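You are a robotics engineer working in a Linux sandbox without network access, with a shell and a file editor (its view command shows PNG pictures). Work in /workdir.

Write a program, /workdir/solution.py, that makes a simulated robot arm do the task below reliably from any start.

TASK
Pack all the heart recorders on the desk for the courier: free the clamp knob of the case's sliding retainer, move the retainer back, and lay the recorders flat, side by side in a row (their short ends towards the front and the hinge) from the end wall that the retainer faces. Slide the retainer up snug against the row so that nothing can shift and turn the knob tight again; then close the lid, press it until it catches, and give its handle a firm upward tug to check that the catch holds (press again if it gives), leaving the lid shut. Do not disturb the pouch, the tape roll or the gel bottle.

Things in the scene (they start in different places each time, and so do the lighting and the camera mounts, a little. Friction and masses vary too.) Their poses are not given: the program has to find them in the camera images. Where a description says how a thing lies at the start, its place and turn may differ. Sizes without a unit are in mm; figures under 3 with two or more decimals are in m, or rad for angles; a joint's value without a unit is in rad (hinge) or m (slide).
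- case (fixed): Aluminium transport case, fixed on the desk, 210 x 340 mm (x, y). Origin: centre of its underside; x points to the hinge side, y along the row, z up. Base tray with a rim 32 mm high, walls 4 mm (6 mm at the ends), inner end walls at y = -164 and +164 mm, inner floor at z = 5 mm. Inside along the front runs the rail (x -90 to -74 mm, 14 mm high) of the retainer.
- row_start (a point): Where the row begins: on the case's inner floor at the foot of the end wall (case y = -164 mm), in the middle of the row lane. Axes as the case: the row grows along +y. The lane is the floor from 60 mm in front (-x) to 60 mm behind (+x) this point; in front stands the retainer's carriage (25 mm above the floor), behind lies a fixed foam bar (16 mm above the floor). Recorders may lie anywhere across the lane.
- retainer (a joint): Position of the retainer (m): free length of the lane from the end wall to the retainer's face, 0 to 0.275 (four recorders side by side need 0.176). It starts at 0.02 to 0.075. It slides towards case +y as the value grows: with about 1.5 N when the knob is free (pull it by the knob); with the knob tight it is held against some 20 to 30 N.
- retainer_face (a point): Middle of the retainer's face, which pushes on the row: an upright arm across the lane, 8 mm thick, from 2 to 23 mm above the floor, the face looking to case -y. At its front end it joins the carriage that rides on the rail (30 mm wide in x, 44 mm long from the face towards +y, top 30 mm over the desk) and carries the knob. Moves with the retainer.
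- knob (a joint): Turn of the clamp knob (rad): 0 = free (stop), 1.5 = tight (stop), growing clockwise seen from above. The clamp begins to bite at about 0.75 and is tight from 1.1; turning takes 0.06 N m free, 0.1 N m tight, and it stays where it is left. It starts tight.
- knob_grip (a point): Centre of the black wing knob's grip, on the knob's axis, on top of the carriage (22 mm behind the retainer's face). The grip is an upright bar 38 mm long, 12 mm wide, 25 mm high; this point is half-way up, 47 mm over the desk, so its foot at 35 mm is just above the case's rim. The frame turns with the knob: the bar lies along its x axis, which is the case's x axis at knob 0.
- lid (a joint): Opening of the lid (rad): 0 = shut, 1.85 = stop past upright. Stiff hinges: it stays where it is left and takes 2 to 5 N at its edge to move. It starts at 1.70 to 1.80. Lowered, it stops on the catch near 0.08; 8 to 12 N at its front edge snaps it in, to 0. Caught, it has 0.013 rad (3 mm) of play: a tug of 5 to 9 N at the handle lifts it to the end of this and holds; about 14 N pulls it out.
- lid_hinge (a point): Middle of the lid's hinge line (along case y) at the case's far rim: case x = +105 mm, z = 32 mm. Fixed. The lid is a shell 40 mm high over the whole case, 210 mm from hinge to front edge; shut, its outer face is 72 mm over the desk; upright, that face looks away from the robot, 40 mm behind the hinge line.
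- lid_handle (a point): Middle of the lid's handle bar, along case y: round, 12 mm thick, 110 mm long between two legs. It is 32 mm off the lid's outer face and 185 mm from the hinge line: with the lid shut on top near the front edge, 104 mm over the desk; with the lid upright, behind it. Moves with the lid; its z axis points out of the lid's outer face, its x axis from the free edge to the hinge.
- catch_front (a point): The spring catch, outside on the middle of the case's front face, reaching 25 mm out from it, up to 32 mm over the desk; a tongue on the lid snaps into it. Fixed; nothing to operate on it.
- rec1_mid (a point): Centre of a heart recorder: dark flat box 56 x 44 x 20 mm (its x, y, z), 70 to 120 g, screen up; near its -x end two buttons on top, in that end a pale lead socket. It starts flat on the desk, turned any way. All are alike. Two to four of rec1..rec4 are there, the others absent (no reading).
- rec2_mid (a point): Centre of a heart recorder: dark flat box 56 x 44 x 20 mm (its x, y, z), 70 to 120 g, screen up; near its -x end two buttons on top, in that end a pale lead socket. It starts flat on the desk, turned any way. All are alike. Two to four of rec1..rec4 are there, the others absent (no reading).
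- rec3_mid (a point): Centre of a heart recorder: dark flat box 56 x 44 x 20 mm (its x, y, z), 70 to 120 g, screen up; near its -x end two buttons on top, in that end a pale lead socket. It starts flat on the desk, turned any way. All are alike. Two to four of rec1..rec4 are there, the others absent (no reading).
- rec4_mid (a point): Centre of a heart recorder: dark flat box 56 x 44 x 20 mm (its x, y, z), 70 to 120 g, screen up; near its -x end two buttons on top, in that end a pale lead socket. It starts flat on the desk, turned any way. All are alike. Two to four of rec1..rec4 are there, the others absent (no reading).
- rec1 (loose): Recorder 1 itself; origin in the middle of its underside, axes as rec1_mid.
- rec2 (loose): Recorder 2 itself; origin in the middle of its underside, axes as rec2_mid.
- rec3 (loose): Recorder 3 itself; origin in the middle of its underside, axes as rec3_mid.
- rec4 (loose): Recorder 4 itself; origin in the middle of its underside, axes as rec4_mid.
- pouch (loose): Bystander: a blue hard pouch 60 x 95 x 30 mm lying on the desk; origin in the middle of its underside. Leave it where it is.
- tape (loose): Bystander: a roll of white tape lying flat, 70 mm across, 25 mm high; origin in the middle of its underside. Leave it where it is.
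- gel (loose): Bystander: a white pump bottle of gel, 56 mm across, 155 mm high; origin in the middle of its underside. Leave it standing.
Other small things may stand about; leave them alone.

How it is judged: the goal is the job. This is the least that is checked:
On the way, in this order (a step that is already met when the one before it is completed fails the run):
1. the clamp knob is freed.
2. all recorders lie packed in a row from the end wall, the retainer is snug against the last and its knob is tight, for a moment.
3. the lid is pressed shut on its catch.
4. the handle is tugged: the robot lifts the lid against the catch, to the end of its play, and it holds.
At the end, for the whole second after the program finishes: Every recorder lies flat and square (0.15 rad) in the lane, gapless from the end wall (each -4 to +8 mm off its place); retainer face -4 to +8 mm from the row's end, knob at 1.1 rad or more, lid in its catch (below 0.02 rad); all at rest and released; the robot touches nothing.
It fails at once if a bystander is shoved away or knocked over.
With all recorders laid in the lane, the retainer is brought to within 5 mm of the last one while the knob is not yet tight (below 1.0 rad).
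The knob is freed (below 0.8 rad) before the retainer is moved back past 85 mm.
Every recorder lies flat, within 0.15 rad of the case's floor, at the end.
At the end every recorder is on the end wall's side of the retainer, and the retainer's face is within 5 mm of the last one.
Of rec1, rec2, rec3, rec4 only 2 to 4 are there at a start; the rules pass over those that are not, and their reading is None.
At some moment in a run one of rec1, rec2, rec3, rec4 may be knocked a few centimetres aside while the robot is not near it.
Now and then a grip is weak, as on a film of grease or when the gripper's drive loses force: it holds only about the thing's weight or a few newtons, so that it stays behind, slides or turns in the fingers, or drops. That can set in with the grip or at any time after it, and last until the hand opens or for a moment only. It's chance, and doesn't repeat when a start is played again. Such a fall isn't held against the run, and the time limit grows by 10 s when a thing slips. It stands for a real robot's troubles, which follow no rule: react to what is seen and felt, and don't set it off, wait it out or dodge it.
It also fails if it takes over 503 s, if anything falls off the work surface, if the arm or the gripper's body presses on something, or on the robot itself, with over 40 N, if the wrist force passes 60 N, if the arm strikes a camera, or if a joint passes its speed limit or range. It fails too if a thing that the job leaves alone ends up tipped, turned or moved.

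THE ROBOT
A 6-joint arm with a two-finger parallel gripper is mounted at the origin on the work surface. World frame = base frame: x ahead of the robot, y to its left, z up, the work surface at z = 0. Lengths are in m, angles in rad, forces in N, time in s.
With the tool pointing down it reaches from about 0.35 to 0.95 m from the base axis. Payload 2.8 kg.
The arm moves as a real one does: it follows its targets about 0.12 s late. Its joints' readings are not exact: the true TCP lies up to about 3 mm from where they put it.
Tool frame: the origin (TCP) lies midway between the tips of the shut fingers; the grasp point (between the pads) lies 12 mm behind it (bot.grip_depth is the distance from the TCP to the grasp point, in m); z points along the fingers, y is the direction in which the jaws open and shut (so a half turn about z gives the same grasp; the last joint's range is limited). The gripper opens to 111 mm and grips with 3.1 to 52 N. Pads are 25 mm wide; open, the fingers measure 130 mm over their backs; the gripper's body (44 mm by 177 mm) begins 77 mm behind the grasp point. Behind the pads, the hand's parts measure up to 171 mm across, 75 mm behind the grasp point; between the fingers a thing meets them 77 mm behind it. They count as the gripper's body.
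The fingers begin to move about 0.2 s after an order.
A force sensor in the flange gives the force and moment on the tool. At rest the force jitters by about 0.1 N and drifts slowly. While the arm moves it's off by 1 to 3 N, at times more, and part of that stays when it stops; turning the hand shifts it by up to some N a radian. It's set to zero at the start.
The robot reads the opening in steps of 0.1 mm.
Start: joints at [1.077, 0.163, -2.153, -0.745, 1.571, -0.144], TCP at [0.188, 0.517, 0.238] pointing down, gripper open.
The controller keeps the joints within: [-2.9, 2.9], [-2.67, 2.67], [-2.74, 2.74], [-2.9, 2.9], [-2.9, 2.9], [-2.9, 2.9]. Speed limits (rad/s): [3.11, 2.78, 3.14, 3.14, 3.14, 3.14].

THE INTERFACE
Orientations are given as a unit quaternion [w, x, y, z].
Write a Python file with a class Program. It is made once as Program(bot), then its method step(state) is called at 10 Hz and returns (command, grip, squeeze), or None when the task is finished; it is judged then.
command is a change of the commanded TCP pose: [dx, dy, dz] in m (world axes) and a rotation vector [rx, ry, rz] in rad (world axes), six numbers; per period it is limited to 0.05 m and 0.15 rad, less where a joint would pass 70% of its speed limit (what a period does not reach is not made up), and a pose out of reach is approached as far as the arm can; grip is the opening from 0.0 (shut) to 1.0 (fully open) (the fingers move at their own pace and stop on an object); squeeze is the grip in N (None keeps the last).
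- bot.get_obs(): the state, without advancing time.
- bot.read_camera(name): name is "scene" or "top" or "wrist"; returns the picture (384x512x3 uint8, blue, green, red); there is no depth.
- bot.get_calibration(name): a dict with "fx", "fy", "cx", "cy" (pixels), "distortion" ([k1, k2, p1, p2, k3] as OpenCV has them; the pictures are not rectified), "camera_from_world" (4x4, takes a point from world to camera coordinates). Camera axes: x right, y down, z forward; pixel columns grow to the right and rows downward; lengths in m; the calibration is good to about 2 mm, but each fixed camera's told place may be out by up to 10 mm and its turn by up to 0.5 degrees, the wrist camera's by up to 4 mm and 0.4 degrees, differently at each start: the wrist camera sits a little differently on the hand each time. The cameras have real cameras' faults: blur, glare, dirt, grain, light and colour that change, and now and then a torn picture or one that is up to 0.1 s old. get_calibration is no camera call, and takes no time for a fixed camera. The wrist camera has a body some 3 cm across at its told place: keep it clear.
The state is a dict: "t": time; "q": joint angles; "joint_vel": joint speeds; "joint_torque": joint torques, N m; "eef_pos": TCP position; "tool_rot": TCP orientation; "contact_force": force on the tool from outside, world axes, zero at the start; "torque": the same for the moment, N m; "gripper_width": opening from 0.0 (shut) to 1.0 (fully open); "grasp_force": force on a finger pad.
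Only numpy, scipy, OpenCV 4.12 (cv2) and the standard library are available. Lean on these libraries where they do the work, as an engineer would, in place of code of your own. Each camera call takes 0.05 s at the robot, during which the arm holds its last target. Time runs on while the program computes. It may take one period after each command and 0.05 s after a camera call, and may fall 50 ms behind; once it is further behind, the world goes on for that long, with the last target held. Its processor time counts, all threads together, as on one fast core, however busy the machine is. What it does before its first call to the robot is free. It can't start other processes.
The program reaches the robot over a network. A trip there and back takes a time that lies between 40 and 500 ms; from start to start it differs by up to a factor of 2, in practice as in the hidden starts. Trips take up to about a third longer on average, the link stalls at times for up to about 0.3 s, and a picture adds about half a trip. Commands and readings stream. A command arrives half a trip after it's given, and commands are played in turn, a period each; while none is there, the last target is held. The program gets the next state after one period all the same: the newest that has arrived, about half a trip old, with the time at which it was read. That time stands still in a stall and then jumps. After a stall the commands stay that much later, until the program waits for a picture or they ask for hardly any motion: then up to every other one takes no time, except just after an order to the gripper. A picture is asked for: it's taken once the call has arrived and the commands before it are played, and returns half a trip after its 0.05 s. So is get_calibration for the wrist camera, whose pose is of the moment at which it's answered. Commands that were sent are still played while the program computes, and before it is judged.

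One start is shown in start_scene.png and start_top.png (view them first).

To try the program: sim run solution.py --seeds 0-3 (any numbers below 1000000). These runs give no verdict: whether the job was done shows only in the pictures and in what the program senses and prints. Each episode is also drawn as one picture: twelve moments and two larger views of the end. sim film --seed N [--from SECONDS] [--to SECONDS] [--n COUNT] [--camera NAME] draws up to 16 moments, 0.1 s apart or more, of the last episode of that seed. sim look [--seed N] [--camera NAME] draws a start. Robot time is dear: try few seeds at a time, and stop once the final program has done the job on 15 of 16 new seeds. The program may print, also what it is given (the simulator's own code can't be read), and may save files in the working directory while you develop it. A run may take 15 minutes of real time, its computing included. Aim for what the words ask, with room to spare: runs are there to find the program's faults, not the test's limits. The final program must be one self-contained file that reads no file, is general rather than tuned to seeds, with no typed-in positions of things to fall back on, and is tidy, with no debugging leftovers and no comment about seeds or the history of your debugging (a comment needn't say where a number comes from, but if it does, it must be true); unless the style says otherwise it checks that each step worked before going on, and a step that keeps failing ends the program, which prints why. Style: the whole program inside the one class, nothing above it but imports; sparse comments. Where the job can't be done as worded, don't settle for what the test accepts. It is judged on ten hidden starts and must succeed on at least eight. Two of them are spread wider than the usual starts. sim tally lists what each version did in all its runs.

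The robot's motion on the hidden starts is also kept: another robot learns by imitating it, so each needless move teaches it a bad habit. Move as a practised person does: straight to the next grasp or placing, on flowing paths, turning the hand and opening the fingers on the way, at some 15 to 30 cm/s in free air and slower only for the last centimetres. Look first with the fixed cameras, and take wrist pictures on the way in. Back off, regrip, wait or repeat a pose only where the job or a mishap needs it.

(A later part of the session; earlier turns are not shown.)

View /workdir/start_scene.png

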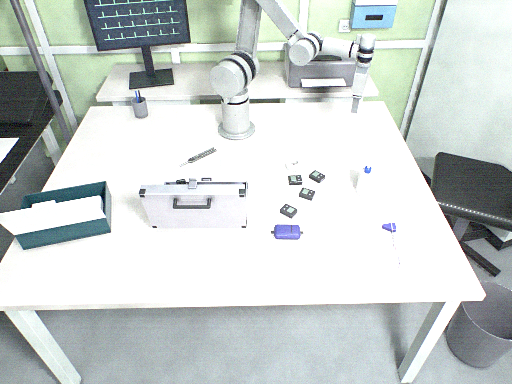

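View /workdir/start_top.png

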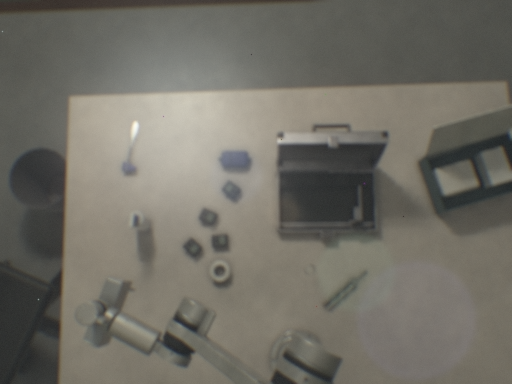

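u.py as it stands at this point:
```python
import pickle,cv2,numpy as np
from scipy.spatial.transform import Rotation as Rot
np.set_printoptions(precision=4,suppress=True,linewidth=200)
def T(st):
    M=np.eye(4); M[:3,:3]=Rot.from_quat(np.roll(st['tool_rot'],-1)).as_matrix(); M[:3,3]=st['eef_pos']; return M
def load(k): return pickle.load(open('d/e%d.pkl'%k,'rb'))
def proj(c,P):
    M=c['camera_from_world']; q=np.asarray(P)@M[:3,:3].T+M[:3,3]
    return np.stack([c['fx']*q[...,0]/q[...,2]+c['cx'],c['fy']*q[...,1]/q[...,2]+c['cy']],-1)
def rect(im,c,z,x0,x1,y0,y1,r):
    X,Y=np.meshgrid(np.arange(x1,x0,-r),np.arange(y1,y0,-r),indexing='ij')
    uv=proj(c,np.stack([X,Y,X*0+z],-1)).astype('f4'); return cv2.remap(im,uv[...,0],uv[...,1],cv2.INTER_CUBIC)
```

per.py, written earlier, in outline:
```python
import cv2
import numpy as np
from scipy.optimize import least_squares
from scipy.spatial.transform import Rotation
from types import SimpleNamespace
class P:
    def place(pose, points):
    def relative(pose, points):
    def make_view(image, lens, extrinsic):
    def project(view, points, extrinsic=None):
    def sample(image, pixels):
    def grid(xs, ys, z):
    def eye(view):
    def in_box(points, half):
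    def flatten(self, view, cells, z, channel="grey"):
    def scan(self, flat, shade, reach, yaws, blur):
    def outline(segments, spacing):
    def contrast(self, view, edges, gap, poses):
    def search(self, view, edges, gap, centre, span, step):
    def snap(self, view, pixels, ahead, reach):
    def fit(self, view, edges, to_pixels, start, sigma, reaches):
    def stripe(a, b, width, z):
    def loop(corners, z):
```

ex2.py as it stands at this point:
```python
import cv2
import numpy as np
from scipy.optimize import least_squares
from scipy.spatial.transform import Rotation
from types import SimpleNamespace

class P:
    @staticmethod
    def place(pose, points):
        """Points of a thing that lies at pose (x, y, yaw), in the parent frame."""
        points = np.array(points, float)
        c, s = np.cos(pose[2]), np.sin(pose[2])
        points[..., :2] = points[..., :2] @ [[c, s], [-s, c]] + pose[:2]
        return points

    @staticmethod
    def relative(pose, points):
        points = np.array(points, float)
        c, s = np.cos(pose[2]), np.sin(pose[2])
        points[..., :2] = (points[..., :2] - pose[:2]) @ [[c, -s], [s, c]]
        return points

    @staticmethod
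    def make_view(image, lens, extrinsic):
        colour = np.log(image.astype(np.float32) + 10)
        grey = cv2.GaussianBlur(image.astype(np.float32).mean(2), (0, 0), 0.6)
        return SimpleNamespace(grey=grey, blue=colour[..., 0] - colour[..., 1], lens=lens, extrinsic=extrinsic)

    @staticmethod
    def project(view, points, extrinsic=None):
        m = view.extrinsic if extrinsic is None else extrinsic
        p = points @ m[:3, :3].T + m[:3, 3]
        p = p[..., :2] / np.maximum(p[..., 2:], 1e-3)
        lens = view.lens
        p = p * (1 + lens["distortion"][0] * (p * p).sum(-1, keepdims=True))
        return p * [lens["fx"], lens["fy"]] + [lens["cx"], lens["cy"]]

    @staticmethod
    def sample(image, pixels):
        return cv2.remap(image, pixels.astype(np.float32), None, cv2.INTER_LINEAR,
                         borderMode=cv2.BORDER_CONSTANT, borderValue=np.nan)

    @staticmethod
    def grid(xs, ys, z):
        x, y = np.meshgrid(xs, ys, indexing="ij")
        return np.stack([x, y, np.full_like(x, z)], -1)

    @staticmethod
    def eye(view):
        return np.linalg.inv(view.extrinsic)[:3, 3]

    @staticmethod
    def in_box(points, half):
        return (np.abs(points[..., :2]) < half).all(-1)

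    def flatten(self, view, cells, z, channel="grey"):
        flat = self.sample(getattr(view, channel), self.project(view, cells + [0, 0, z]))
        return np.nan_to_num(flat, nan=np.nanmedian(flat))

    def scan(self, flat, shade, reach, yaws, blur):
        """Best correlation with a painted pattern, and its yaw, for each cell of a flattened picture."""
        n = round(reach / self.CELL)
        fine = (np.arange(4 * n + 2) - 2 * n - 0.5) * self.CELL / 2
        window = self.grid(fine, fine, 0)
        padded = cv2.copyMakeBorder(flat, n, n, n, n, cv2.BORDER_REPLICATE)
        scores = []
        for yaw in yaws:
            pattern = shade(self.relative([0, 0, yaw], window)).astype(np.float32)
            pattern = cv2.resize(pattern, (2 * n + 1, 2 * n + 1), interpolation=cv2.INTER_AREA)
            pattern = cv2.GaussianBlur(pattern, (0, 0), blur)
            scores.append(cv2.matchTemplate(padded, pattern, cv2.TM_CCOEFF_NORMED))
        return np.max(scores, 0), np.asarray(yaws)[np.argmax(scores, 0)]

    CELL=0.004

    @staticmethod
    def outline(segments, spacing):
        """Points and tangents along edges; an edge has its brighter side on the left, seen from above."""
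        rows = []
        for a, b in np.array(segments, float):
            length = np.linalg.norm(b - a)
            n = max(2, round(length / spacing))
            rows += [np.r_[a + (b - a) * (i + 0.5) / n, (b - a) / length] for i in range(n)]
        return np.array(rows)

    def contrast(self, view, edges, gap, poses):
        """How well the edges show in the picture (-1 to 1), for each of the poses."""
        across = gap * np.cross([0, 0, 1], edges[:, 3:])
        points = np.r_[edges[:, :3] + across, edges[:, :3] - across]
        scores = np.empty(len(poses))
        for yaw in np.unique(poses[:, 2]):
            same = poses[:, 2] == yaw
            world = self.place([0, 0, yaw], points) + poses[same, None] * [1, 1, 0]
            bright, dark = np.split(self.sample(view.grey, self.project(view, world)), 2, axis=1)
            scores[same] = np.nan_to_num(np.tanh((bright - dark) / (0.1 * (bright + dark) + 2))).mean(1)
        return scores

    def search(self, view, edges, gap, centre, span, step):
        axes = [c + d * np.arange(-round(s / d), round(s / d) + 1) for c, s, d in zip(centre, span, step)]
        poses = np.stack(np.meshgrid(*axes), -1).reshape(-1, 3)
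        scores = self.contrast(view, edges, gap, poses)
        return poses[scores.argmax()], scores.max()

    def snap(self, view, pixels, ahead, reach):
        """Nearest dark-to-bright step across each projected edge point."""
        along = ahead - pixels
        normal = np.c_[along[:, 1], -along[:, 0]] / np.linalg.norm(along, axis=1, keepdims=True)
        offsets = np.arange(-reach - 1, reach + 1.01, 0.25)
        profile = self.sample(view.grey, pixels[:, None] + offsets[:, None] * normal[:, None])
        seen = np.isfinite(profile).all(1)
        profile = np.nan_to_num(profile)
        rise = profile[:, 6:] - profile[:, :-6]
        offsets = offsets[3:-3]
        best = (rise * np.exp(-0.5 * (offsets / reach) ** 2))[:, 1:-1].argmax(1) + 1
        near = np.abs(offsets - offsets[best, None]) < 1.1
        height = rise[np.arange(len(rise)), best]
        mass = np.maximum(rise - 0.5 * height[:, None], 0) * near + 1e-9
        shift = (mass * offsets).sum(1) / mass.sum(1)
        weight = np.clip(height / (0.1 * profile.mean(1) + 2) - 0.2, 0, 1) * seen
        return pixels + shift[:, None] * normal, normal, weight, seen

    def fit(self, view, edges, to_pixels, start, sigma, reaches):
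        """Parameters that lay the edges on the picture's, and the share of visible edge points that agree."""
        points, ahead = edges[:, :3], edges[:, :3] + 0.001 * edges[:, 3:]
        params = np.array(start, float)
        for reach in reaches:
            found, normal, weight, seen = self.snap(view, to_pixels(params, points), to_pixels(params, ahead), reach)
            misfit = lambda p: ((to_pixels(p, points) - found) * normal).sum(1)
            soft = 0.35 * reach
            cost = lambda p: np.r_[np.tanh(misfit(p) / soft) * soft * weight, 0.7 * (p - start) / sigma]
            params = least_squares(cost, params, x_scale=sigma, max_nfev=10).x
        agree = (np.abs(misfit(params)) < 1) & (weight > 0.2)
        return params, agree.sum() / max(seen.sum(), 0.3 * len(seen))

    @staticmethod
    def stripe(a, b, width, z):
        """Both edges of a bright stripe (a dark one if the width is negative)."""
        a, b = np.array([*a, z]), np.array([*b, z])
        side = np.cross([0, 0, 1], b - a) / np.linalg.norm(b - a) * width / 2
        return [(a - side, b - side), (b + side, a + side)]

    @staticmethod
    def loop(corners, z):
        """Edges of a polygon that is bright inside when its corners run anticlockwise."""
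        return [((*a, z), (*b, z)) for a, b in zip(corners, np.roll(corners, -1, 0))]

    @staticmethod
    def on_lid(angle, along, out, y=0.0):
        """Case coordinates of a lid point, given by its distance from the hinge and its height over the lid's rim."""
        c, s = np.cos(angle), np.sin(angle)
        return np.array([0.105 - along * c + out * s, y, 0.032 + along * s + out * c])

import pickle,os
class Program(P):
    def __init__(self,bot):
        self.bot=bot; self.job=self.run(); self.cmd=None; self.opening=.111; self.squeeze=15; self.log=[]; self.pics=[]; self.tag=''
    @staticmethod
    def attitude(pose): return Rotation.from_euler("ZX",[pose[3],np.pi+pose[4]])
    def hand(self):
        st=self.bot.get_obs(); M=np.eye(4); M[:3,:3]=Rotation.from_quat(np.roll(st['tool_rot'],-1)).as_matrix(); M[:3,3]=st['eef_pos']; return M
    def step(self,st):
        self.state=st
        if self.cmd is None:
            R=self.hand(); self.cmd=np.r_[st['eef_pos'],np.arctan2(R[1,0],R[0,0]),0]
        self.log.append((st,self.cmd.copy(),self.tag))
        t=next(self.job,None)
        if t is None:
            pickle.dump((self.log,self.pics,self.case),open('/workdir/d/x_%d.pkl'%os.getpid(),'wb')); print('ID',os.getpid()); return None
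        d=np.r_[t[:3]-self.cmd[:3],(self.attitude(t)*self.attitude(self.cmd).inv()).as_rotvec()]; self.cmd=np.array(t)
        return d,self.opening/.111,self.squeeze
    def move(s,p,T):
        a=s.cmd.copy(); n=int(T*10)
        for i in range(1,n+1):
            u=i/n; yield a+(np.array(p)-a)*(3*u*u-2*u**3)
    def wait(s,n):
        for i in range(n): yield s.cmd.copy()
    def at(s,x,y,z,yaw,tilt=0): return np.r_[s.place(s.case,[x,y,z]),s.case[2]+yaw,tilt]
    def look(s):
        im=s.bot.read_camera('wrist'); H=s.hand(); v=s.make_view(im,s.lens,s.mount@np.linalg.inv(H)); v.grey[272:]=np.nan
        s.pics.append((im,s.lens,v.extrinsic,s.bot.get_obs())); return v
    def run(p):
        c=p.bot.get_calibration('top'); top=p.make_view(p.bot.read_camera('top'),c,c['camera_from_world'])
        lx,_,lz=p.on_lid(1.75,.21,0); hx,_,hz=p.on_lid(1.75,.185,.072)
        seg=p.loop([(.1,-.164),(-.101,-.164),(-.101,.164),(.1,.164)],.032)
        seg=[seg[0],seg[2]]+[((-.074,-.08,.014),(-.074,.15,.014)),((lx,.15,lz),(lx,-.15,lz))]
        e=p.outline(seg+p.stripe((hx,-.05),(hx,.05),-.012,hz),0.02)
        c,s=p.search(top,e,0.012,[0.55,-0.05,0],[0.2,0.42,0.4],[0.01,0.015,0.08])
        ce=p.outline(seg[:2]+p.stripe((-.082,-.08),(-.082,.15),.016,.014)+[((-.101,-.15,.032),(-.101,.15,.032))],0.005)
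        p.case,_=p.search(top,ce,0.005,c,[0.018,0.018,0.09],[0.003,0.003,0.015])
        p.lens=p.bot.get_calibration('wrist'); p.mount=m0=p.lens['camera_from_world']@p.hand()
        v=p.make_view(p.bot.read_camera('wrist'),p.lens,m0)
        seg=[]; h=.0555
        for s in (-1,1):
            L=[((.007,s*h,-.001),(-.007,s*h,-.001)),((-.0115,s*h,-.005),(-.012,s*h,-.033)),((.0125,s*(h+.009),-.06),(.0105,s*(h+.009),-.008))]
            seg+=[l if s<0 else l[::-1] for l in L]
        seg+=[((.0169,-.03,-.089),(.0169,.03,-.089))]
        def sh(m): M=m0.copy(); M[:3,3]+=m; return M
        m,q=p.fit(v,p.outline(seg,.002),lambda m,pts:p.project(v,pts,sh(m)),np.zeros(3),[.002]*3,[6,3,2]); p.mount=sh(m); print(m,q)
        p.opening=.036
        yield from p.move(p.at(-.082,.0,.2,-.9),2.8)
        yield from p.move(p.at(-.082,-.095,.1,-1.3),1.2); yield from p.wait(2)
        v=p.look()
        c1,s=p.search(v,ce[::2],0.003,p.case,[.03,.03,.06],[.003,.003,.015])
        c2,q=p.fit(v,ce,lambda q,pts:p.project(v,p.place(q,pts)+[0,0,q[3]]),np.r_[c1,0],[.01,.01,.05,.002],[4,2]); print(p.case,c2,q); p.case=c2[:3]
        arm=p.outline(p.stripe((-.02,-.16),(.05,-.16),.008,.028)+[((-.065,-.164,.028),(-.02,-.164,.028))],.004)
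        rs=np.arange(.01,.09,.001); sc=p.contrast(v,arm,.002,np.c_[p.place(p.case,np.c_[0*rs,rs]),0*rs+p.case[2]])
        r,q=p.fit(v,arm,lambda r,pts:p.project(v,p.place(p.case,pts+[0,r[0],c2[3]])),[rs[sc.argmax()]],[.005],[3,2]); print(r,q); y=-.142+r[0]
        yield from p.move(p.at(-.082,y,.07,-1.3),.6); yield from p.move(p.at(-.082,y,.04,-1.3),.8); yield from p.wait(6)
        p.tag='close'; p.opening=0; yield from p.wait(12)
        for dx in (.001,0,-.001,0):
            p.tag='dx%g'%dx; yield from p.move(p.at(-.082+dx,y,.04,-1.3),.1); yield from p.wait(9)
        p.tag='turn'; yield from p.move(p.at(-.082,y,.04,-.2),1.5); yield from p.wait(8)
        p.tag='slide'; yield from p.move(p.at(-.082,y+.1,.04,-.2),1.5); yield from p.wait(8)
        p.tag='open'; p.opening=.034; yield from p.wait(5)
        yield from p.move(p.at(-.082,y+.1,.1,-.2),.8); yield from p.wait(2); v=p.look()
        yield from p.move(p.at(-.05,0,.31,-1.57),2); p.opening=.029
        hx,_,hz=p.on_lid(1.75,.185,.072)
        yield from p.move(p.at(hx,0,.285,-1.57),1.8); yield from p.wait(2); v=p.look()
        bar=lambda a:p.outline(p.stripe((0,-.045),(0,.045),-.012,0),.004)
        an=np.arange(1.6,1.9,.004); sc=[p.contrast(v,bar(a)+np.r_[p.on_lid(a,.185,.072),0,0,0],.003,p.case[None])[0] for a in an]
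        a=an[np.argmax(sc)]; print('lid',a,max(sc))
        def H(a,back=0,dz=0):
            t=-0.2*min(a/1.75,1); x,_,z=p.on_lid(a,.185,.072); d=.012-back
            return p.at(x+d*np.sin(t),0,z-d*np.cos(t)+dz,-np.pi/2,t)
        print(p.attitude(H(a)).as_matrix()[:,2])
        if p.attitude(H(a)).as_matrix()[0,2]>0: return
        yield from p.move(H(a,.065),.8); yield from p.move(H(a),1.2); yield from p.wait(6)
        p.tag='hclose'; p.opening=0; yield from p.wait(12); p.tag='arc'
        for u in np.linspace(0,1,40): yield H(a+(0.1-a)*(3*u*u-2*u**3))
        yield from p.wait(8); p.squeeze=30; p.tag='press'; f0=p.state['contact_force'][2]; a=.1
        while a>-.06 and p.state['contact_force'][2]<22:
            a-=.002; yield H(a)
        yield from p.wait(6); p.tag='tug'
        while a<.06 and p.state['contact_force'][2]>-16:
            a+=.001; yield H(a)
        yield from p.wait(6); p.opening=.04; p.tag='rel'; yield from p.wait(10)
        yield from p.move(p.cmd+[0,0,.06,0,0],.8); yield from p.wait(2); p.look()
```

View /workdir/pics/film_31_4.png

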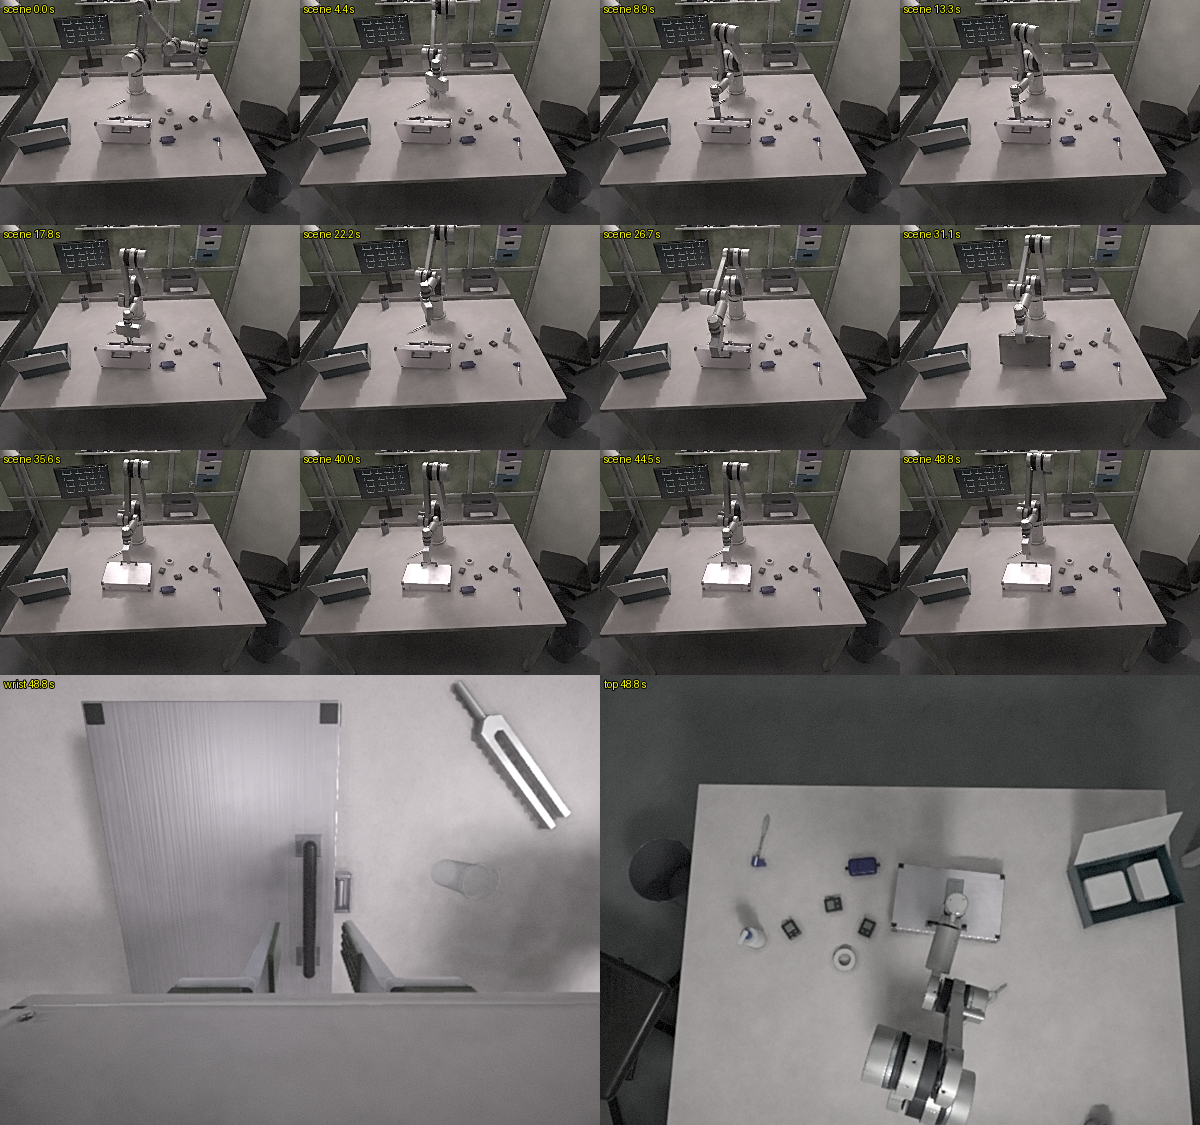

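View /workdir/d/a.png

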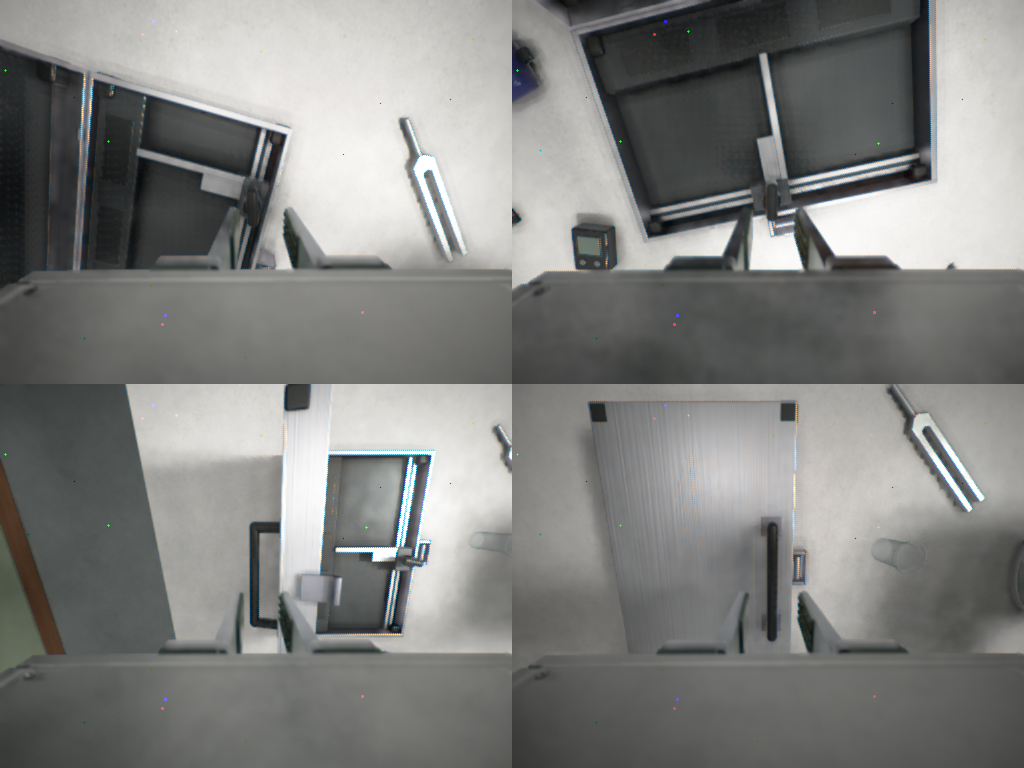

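```bash
cd /workdir; python3 - <<'E'
s=open('ex2.py').read()
a=s.index("        yield from p.move(p.at(-.082,y,.07"); b=s.index("        yield from p.move(p.at(-.05,0,.31")
s=s[:a]+s[b:]
a=s.index("        def H(a,"); 
s=s[:a]+'''        def H(a,d=.012,dx=0):
            t=-0.12*min(a/1.75,1); x,_,z=p.on_lid(a,.185,.072)
            return p.at(x+d*np.sin(t)+dx,0,z-d*np.cos(t),-np.pi/2,t)
        p.opening=.025
        yield from p.move(H(a,-.05),.6); yield from p.move(H(a,.016),1.0); yield from p.wait(4); p.tag='arc'; p.opening=.021
        for u in np.linspace(0,1,40):
            b=a+(0.02-a)*(3*u*u-2*u**3); yield H(b,np.interp(b,[.25,.7],[.032,.016]))
        yield from p.wait(4); p.tag='press'
        while p.cmd[2]>.066 and p.state['contact_force'][2]<15: yield p.cmd-[0,0,.0003,0,0]
        yield from p.wait(6); p.look(); p.tag='up'
        yield from p.move(H(0,.025),.5); yield from p.wait(8); p.tag='close'; p.squeeze=7; p.opening=0; yield from p.wait(12)
        f0=p.state['contact_force'].copy(); p.tag='tug'
        for i in range(30): yield p.cmd+[.00005,0,.0002,0,0]
        yield from p.wait(6); p.tag='side'
        for i in range(12): yield p.cmd+[-.0004,0,0,0,0]
        yield from p.wait(6); p.opening=.04; p.tag='rel'; yield from p.wait(10)
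        yield from p.move(p.cmd+[0,0,.06,0,0],.8); yield from p.wait(2); p.look()
'''
open('ex3.py','w').write(s)
E
sim run ex3.py --seeds 3 | tee d/o.txt;  python3 -c "
from u import *
from per import P
import re
np.set_printoptions(precision=1)
log,pics,case=pickle.load(open('d/x_%s.pkl'%re.search('ID (\d+)',open('d/o.txt').read())[1],'rb'))
for st,c,tag in log:
    if tag: print('%.1f %-5s'%(st['t'],tag),P.relative(case,c[:3])[::2]*1e3,P.relative(case,st['eef_pos'])[::2]*1e3,P.relative([0,0,case[2]],st['contact_force']),'w%.1f g%.1f'%(st['gripper_width']*111,st['grasp_force']))
cv2.imwrite('d/a.png',np.vstack([np.hstack([p[0] for p in pics[i:i+2]]) for i in (0,2)]))
"
```

View /workdir/d/a.png

```text
seed 3: ran (32.46 s, 0.26 s of it while the program computed)
  peaks (forces smoothed over 0.04 s; joint_speed as a share of its limit): {'wrist_N': 58.53, 'joint_speed': 0.42}
  printed:
    [ 0.00108821  0.00052035 -0.00143592] 1.0
    [ 0.477 -0.23   0.   ] [ 0.48030386 -0.21996535  0.02494205 -0.00053288] 0.9175257731958762
    [0.02480336] 1.0
    lid 1.7480000000000002 0.9998785257339478
    ID 11865
seed 3 drawn, picture: /workdir/pics/film_32_3.png
1 run
13.0 arc   [206.6 185.5] [207.1 185.8] [-1.7 -2.8 -1.4] w25.1 g0.0
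13.1 arc   [206.  185.9] [207.1 186. ] [-2.  -2.7 -1.2] w25.1 g0.0
13.2 arc   [204.3 186.9] [206.9 186. ] [-1.9 -2.7 -0.9] w25.1 g0.0
13.3 arc   [201.6 188.5] [206.9 186. ] [-2.3 -3.2 -1. ] w25.1 g0.0
13.3 arc   [197.9 190.6] [206.9 186. ] [-1.9 -2.9 -0.9] w25.1 g0.0
13.4 arc   [193.2 193.1] [206.9 186. ] [-2.2 -2.6 -1. ] w25.1 g0.0
13.6 arc   [187.4 195.9] [205.1 184.1] [-1.6 -3.2 -2.1] w21.3 g0.0
13.7 arc   [180.8 198.8] [202.7 182.8] [-1.6 -3.2 -1.3] w21.0 g0.0
13.8 arc   [173.2 201.9] [200.2 184.6] [-0.3 -3.2 -1.7] w21.0 g1.0
13.9 arc   [164.8 204.9] [196.1 190. ] [ 0.  -2.9 -3. ] w21.0 g1.0
14.0 arc   [155.5 207.6] [191.2 194.2] [ 0.3 -2.7 -2.4] w21.0 g1.0
14.1 arc   [145.5 210.1] [185.8 197.2] [ 0.2 -1.1 -1.8] w21.0 g1.2
14.2 arc   [134.8 212.1] [179.2 200.6] [ 0.9 -3.  -1.1] w21.0 g1.2
14.3 arc   [123.5 213.6] [172.4 203.5] [ 2.4 -2.1  0.7] w21.0 g1.7
14.4 arc   [111.6 214.4] [165.3 206.1] [ 1.8 -3.8  1.7] w21.0 g1.6
14.5 arc   [ 99.4 214.5] [158.2 208.2] [ 1.5 -2.4  1.6] w21.0 g1.5
14.6 arc   [ 86.8 213.8] [146.5 211.1] [ 0.9 -3.4  1.3] w21.0 g1.3
14.7 arc   [ 74.1 212.3] [136.8 213. ] [ 1.2 -3.1  0.6] w21.0 g1.2
14.8 arc   [ 61.3 209.9] [125.5 214.5] [ 0.9 -3.3  0.7] w21.0 g1.1
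14.9 arc   [ 48.7 206.7] [114.7 215.4] [ 0.1 -3.2  0.6] w21.0 g1.1
14.9 arc   [ 36.2 202.6] [106.6 215.7] [-0.  -3.3  0.7] w21.0 g1.0
14.9 arc   [ 24.1 197.7] [106.6 215.7] [-0.  -3.3  0.7] w21.0 g1.0
15.2 arc   [ 12.4 192. ] [ 77.4 214. ] [ 0.7 -2.4  1.4] w21.0 g0.8
15.3 arc   [  1.2 184.1] [ 62.2 211.9] [-1.9 -2.8 -2.6] w21.0 g0.8
15.4 arc   [ -9.4 174.9] [ 60.  211.7] [ 1.3 -3.   0.6] w21.0 g0.8
15.5 arc   [-19.3 165.3] [ 54.5 208.6] [ 0.8 -2.9 -0.4] w21.0 g0.8
15.6 arc   [-28.4 155.5] [ 42.9 204. ] [ 0.3 -4.   0. ] w21.0 g0.7
15.7 arc   [-36.7 145.5] [ 30.6 200.2] [ 1.8 -3.2 -1.6] w21.0 g1.1
15.8 arc   [-44.1 135.5] [ 14.1 193.2] [-0.2 -3.3  0.8] w21.0 g0.6
15.9 arc   [-50.8 125.7] [  3.9 186.8] [-0.3 -3.8 -0.2] w21.0 g0.5
16.0 arc   [-56.6 116.2] [ -5.8 180.3] [-0.4 -4.1 -0.6] w21.0 g0.5
16.1 arc   [-61.6 108.7] [-17.5 171.5] [-1.4 -2.9 -0.4] w21.0 g0.4
16.2 arc   [-65.8 101.8] [-23.6 165.1] [-0.3 -3.8 -0.3] w21.0 g0.5
16.3 arc   [-69.4  95.4] [-31.6 155.7] [-1.4 -2.5  1. ] w21.0 g0.5
16.4 arc   [-72.3  89.7] [-39.4 145.4] [-1.5 -3.6  0.2] w21.0 g0.4
16.5 arc   [-74.6  84.9] [-46.9 134.6] [-1.2 -3.1 -0.3] w21.0 g0.4
16.6 arc   [-76.4  81. ] [-53.5 124.1] [-1.8 -2.1 -0.3] w21.0 g0.3
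16.7 arc   [-77.6  78.1] [-59.4 114.7] [-1.7 -3.9 -0.3] w21.0 g0.3
16.8 arc   [-78.3  76.3] [-64.4 106.6] [-1.8 -3.3 -1.1] w21.0 g0.3
16.9 arc   [-78.6  75.7] [-65.9 103.9] [-1.4 -2.9 -1.2] w21.0 g0.3
16.9 arc   [-78.6  75.7] [-69.2  97.8] [-1.7 -2.4  0.2] w21.0 g0.3
17.1 arc   [-78.6  75.7] [-72.2  91.9] [-1.  -2.6  0.4] w21.0 g0.2
17.2 arc   [-78.6  75.7] [-73.9  86.7] [-4.   3.4 17.4] w21.0 g9.1
17.3 arc   [-78.6  75.7] [-75.1  82.6] [ 2.1 -0.9  9. ] w21.0 g4.8
17.4 press [-78.6  75.4] [-75.9  80.5] [ 1.8 -2.7  4.8] w20.9 g2.5
17.5 press [-78.6  75.1] [-76.7  79.3] [ 0.7 -4.2  2.7] w21.0 g1.6
17.6 press [-78.6  74.8] [-77.3  78.4] [-0.2 -3.9  1.1] w21.0 g1.0
17.7 press [-78.6  74.5] [-77.9  77.5] [-1.1 -3.2  0.5] w21.0 g0.4
17.8 press [-78.6  74.2] [-78.2  76.8] [-1.5 -2.8 -0.3] w21.0 g0.0
17.9 press [-78.6  73.9] [-78.3  76.5] [-1.5 -2.2 -0.3] w21.0 g0.0
17.9 press [-78.6  73.6] [-78.5  75.9] [-1.1 -2.5 -0.2] w21.0 g0.0
18.1 press [-78.6  73.3] [-78.5  75.3] [-1.7 -3.2 -0.4] w21.0 g0.0
18.2 press [-78.6  73. ] [-78.5  75. ] [-1.3 -3.5 -0.3] w21.0 g0.0
18.3 press [-78.6  72.7] [-78.6  74.7] [-1.  -3.4 -0.3] w21.0 g0.0
18.4 press [-78.6  72.4] [-78.5  74.5] [-1.1 -4.  -0. ] w21.0 g0.0
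18.5 press [-78.6  72.1] [-78.5  74.1] [-0.9 -4.2 -0.3] w21.0 g0.0
18.6 press [-78.6  71.8] [-78.5  73.9] [-1.  -3.8 -0.4] w21.0 g0.0
18.7 press [-78.6  71.5] [-78.5  73.6] [-1.8 -3.  -0.2] w21.0 g0.2
18.8 press [-78.6  71.2] [-78.4  73.3] [-1.5 -2.9 -0.2] w21.0 g0.2
18.9 press [-78.6  70.9] [-78.4  73. ] [-1.6 -3.2  0.1] w21.0 g0.3
19.0 press [-78.6  70.6] [-78.5  72.7] [-1.6 -2.8 -0.1] w21.0 g0.3
19.1 press [-78.6  70.3] [-78.4  72.5] [-5.4 -0.2  5.8] w21.0 g3.2
19.2 press [-78.6  70. ] [-78.3  72.4] [-10.6   3.7  13.5] w20.9 g7.0
19.3 press [-78.6  69.7] [-78.3  72.3] [-17.1   7.8  22. ] w20.9 g11.2
19.4 press [-78.6  69.7] [-78.3  72.3] [-16.5   7.3  25. ] w20.9 g12.6
19.5 press [-78.6  69.7] [-78.3  72.2] [-18.4  10.   29.9] w20.9 g15.1
19.6 press [-78.6  69.7] [-78.2  72.2] [-20.5  11.6  34.5] w20.9 g17.4
19.7 press [-78.6  69.7] [-78.2  72.1] [-24.9  14.7  43.3] w20.9 g21.8
19.8 press [-78.6  69.7] [-78.2  72. ] [-26.7  15.8  47.3] w20.9 g23.7
19.9 press [-78.6  69.7] [-78.2  72. ] [-27.3  16.4  48.6] w20.9 g24.4
20.6 up    [-78.7  70.7] [-78.2  72. ] [-27.4  16.5  48.5] w20.9 g24.3
20.7 up    [-79.1  73. ] [-78.2  72. ] [-27.2  16.5  48.5] w20.9 g24.3
20.8 up    [-79.5  75.7] [-78.2  72. ] [-27.1  16.8  48.4] w20.9 g24.3
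20.9 up    [-79.9  78. ] [-78.2  72. ] [-27.3  16.6  48.3] w20.9 g24.3
21.0 up    [-80.  79.] [-78.2  72. ] [-27.3  16.8  48.6] w20.9 g24.3
21.1 up    [-80.  79.] [-78.3  72.4] [-4.7  0.6 10.8] w21.0 g5.6
21.2 up    [-80.  79.] [-79.1  73.3] [-1.2 -3.2 -0.4] w21.0 g0.0
21.3 up    [-80.  79.] [-79.3  76.1] [-1.7 -3.3 -0.2] w21.0 g0.0
21.4 up    [-80.  79.] [-79.1  79.1] [-1.2 -3.7 -1. ] w21.0 g0.0
21.5 up    [-80.  79.] [-79.1  80.1] [-1.5 -3.2 -1. ] w21.0 g0.0
21.6 up    [-80.  79.] [-79.3  79.9] [-2.  -3.2 -1. ] w21.0 g0.0
21.7 up    [-80.  79.] [-80.   79.4] [-1.4 -3.1 -0.8] w21.0 g0.0
21.8 up    [-80.  79.] [-80.2  79.3] [-1.4 -3.2 -0.6] w21.0 g0.0
21.9 close [-80.  79.] [-80.2  79.2] [-1.3 -3.  -0.6] w21.0 g0.0
22.0 close [-80.  79.] [-80.2  79.2] [-1.4 -3.1 -0.6] w21.0 g0.0
22.1 close [-80.  79.] [-80.1  79.2] [-1.5 -3.  -0.6] w21.0 g0.0
22.2 close [-80.  79.] [-80.1  79.3] [-1.5 -3.  -0.3] w21.0 g0.0
22.3 close [-80.  79.] [-79.9  79.7] [-1.4 -2.8 -0.1] w21.0 g0.0
22.4 close [-80.  79.] [-79.9  79.8] [-1.4 -2.5 -0.1] w20.9 g0.0
22.5 close [-80.  79.] [-80.1  79.7] [-10.   -4.4   5.9] w10.9 g7.0
22.6 close [-80.  79.] [-80.2  79.7] [-7.4 -6.2  6.3] w10.9 g7.0
22.7 close [-80.  79.] [-80.2  79.7] [-7.6 -6.   6.5] w10.9 g7.0
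22.8 close [-80.  79.] [-80.2  79.7] [-7.4 -6.2  6.4] w10.9 g7.0
22.9 close [-80.  79.] [-80.2  79.7] [-7.6 -5.9  6.5] w10.9 g7.0
23.0 close [-80.  79.] [-80.2  79.7] [-7.2 -5.9  6.4] w10.9 g7.0
23.1 tug   [-80.   79.2] [-80.2  79.7] [-7.5 -6.2  6.3] w10.9 g7.0
23.2 tug   [-79.9  79.4] [-80.2  79.7] [-7.7 -6.1  6.3] w10.9 g7.0
23.3 tug   [-79.9  79.6] [-80.2  79.7] [-7.5 -6.   6.3] w10.9 g7.0
23.4 tug   [-79.8  79.8] [-80.2  79.7] [-7.5 -6.1  6.4] w10.9 g7.0
23.5 tug   [-79.8  80. ] [-80.2  79.7] [-7.5 -5.9  6.3] w10.9 g7.0
23.6 tug   [-79.7  80.2] [-80.2  79.8] [-3.8 -8.6 -0.9] w10.9 g7.0
23.7 tug   [-79.7  80.4] [-80.2  80. ] [-0.1 -9.8 -4.4] w10.9 g7.0
23.8 tug   [-79.6  80.6] [-80.1  80.3] [ 2.4 -9.9 -5.4] w10.9 g7.0
23.9 tug   [-79.6  80.8] [-80.1  80.4] [  4.4 -10.1  -6.2] w10.9 g7.0
24.0 tug   [-79.5  81. ] [-80.1  80.6] [  6.9 -10.4  -7.2] w10.9 g7.0
24.1 tug   [-79.5  81.2] [-80.   80.9] [  9.1 -11.8  -8.2] w10.9 g7.0
24.2 tug   [-79.4  81.4] [-79.9  81.1] [  9.7 -11.6  -8.9] w10.9 g7.0
24.3 tug   [-79.4  81.6] [-79.9  81.3] [ 10.3 -11.4  -9.1] w10.9 g7.0
24.4 tug   [-79.3  81.8] [-79.8  81.5] [ 11.5 -11.1  -9.5] w10.9 g7.0
24.5 tug   [-79.3  82. ] [-79.8  81.6] [ 12.  -11.2  -9.7] w10.9 g7.0
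24.6 tug   [-79.2  82.2] [-79.8  81.7] [11.8 -9.8 -9.1] w10.9 g7.0
24.7 tug   [-79.2  82.4] [-79.9  81.9] [ 12.  -10.1  -9.9] w11.2 g7.0
24.8 tug   [-79.1  82.6] [-79.9  82. ] [ 11.8 -10.6 -10.3] w11.4 g7.0
24.9 tug   [-79.1  82.8] [-79.9  82.2] [ 11.7 -10.9 -10.4] w11.5 g7.0
24.9 tug   [-79.  83.] [-79.9  82.3] [12.1 -8.9 -9.3] w11.5 g7.0
25.1 tug   [-79.   83.2] [-80.   82.5] [ 11.9  -9.9 -10.2] w12.0 g7.0
25.2 tug   [-78.9  83.4] [-80.1  82.7] [ 11.4 -10.4  -9.5] w12.1 g6.9
25.3 tug   [-78.9  83.6] [-80.1  82.8] [ 11.9  -9.7 -10.5] w12.2 g7.0
25.4 tug   [-78.8  83.8] [-80.2  82.9] [12.1 -8.1 -9.7] w12.4 g7.0
25.5 tug   [-78.8  84. ] [-80.2  83. ] [ 11.9  -9.3 -11.2] w12.4 g7.0
25.6 tug   [-78.7  84.2] [-80.2  83.1] [ 12.   -8.5 -11.5] w12.5 g7.0
25.6 tug   [-78.7  84.4] [-80.3  83.1] [ 12.1  -8.9 -12. ] w12.7 g7.0
25.8 tug   [-78.6  84.6] [-80.4  83.3] [ 12.2  -7.1 -11.3] w12.8 g7.2
25.9 tug   [-78.6  84.8] [-80.5  83.4] [ 12.2  -8.1 -12.5] w13.1 g7.2
26.0 tug   [-78.5  85. ] [-80.5  83.5] [ 12.4  -7.2 -12.7] w13.1 g7.3
26.1 tug   [-78.5  85. ] [-80.6  83.6] [ 12.2  -7.6 -13.8] w13.3 g7.4
26.2 tug   [-78.5  85. ] [-80.6  83.7] [ 12.1  -7.3 -13.6] w13.4 g7.5
26.3 tug   [-78.5  85. ] [-80.7  83.8] [ 12.   -7.5 -14.4] w13.5 g7.5
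26.4 tug   [-78.5  85. ] [-80.8  83.9] [ 12.   -7.6 -14.5] w13.7 g7.6
26.5 tug   [-78.5  85. ] [-80.8  84. ] [ 12.2  -6.9 -14.4] w13.8 g7.7
26.6 tug   [-78.5  85. ] [-80.9  84. ] [ 12.1  -7.  -15.1] w13.8 g7.7
26.7 side  [-78.9  85. ] [-80.9  84. ] [ 12.3  -7.1 -15. ] w13.8 g7.7
26.8 side  [-79.3  85. ] [-80.9  84. ] [ 12.2  -6.9 -15.1] w13.8 g7.7
26.9 side  [-79.7  85. ] [-80.8  84. ] [ 12.4  -6.9 -15. ] w13.8 g7.7
27.0 side  [-80.1  85. ] [-80.9  84. ] [ 12.2  -7.1 -15. ] w13.8 g7.7
27.1 side  [-80.5  85. ] [-80.9  84. ] [ 12.1  -7.2 -14.9] w13.8 g7.7
27.2 side  [-80.9  85. ] [-80.9  84. ] [ 12.   -7.  -15.2] w13.8 g7.7
27.3 side  [-81.3  85. ] [-80.9  84. ] [ 12.2  -7.  -15. ] w13.8 g7.7
27.4 side  [-81.7  85. ] [-80.9  84. ] [ 12.4  -7.1 -14.8] w13.8 g7.7
27.5 side  [-82.1  85. ] [-80.9  84. ] [ 12.2  -6.8 -15.2] w13.8 g7.7
27.6 side  [-82.5  85. ] [-80.9  84. ] [ 12.3  -6.9 -14.8] w13.8 g7.7
27.7 side  [-82.9  85. ] [-80.9  84. ] [ 12.2  -7.1 -15.1] w13.8 g7.7
27.8 side  [-83.3  85. ] [-80.9  84. ] [ 12.   -4.5 -14.8] w13.8 g7.7
27.9 side  [-83.3  85. ] [-81.3  84.1] [ 12.1  -7.1 -15.2] w14.8 g7.7
28.0 side  [-83.3  85. ] [-82.   84.1] [ 12.3  -7.2 -14.2] w16.1 g7.7
28.1 side  [-83.3  85. ] [-82.4  84. ] [ 11.8  -6.8 -11.8] w16.9 g7.7
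28.1 side  [-83.3  85. ] [-82.5  84. ] [ 11.8  -7.  -11.5] w17.0 g7.6
28.2 side  [-83.3  85. ] [-82.9  84. ] [ 12.1  -7.4 -10. ] w17.9 g7.6
28.4 side  [-83.3  85. ] [-83.2  84. ] [12.2 -7.  -9.7] w18.4 g7.6
28.5 rel   [-83.3  85. ] [-83.1  84. ] [12.4 -6.9 -9.5] w18.4 g7.6
28.6 rel   [-83.3  85. ] [-83.1  84. ] [12.5 -7.1 -9.6] w18.4 g7.6
28.7 rel   [-83.3  85. ] [-83.1  84. ] [12.5 -7.2 -9.7] w18.4 g7.6
28.8 rel   [-83.3  85. ] [-83.1  84. ] [12.6 -7.1 -9.6] w18.4 g7.6
28.9 rel   [-83.3  85. ] [-83.1  84. ] [12.5 -7.1 -9.5] w18.4 g7.6
29.0 rel   [-83.3  85. ] [-83.4  83.9] [-0.7 -4.8 -1.4] w19.3 g0.5
29.1 rel   [-83.3  85. ] [-84.   83.7] [-1.5 -2.9 -0.6] w29.8 g0.0
29.2 rel   [-83.3  85. ] [-83.6  84.5] [-2.2 -2.7 -1.2] w38.5 g0.0
29.3 rel   [-83.3  85. ] [-83.5  84.9] [-2.3 -2.6 -0.6] w39.8 g0.0
29.4 rel   [-83.3  85. ] [-83.6  85.2] [-1.7 -3.  -0.2] w40.0 g0.0
29.5 rel   [-83.3  87.6] [-83.5  85.3] [-1.5 -2.7 -0.6] w40.0 g0.0
29.6 rel   [-83.3  94.4] [-83.5  85.4] [-1.5 -2.6 -0.5] w40.0 g0.0
29.6 rel   [-83.3 104. ] [-83.5  85.5] [-1.2 -2.8 -0.8] w40.0 g0.0
29.8 rel   [-83.3 115. ] [-83.5  85.5] [-1.5 -2.6 -0.4] w40.0 g0.0
29.9 rel   [-83.3 126. ] [-83.2  86.2] [-0.9 -3.2 -0.8] w40.0 g0.0
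29.9 rel   [-83.3 135.6] [-82.8  87.8] [-0.9 -3.4 -0.1] w40.0 g0.0
30.1 rel   [-83.3 142.4] [-85.   95.7] [-1.7 -3.4 -0.8] w40.0 g0.0
30.1 rel   [-83.3 145. ] [-85.2  98. ] [-1.6 -3.3 -1.2] w40.0 g0.0
30.2 rel   [-83.3 145. ] [-86.3 108. ] [-2.4 -2.9 -0.8] w40.0 g0.0
30.4 rel   [-83.3 145. ] [-85.7 123.6] [-1.7 -3.5 -0.7] w40.0 g0.0
<string>:6: SyntaxWarning: invalid escape sequence '\d'
```

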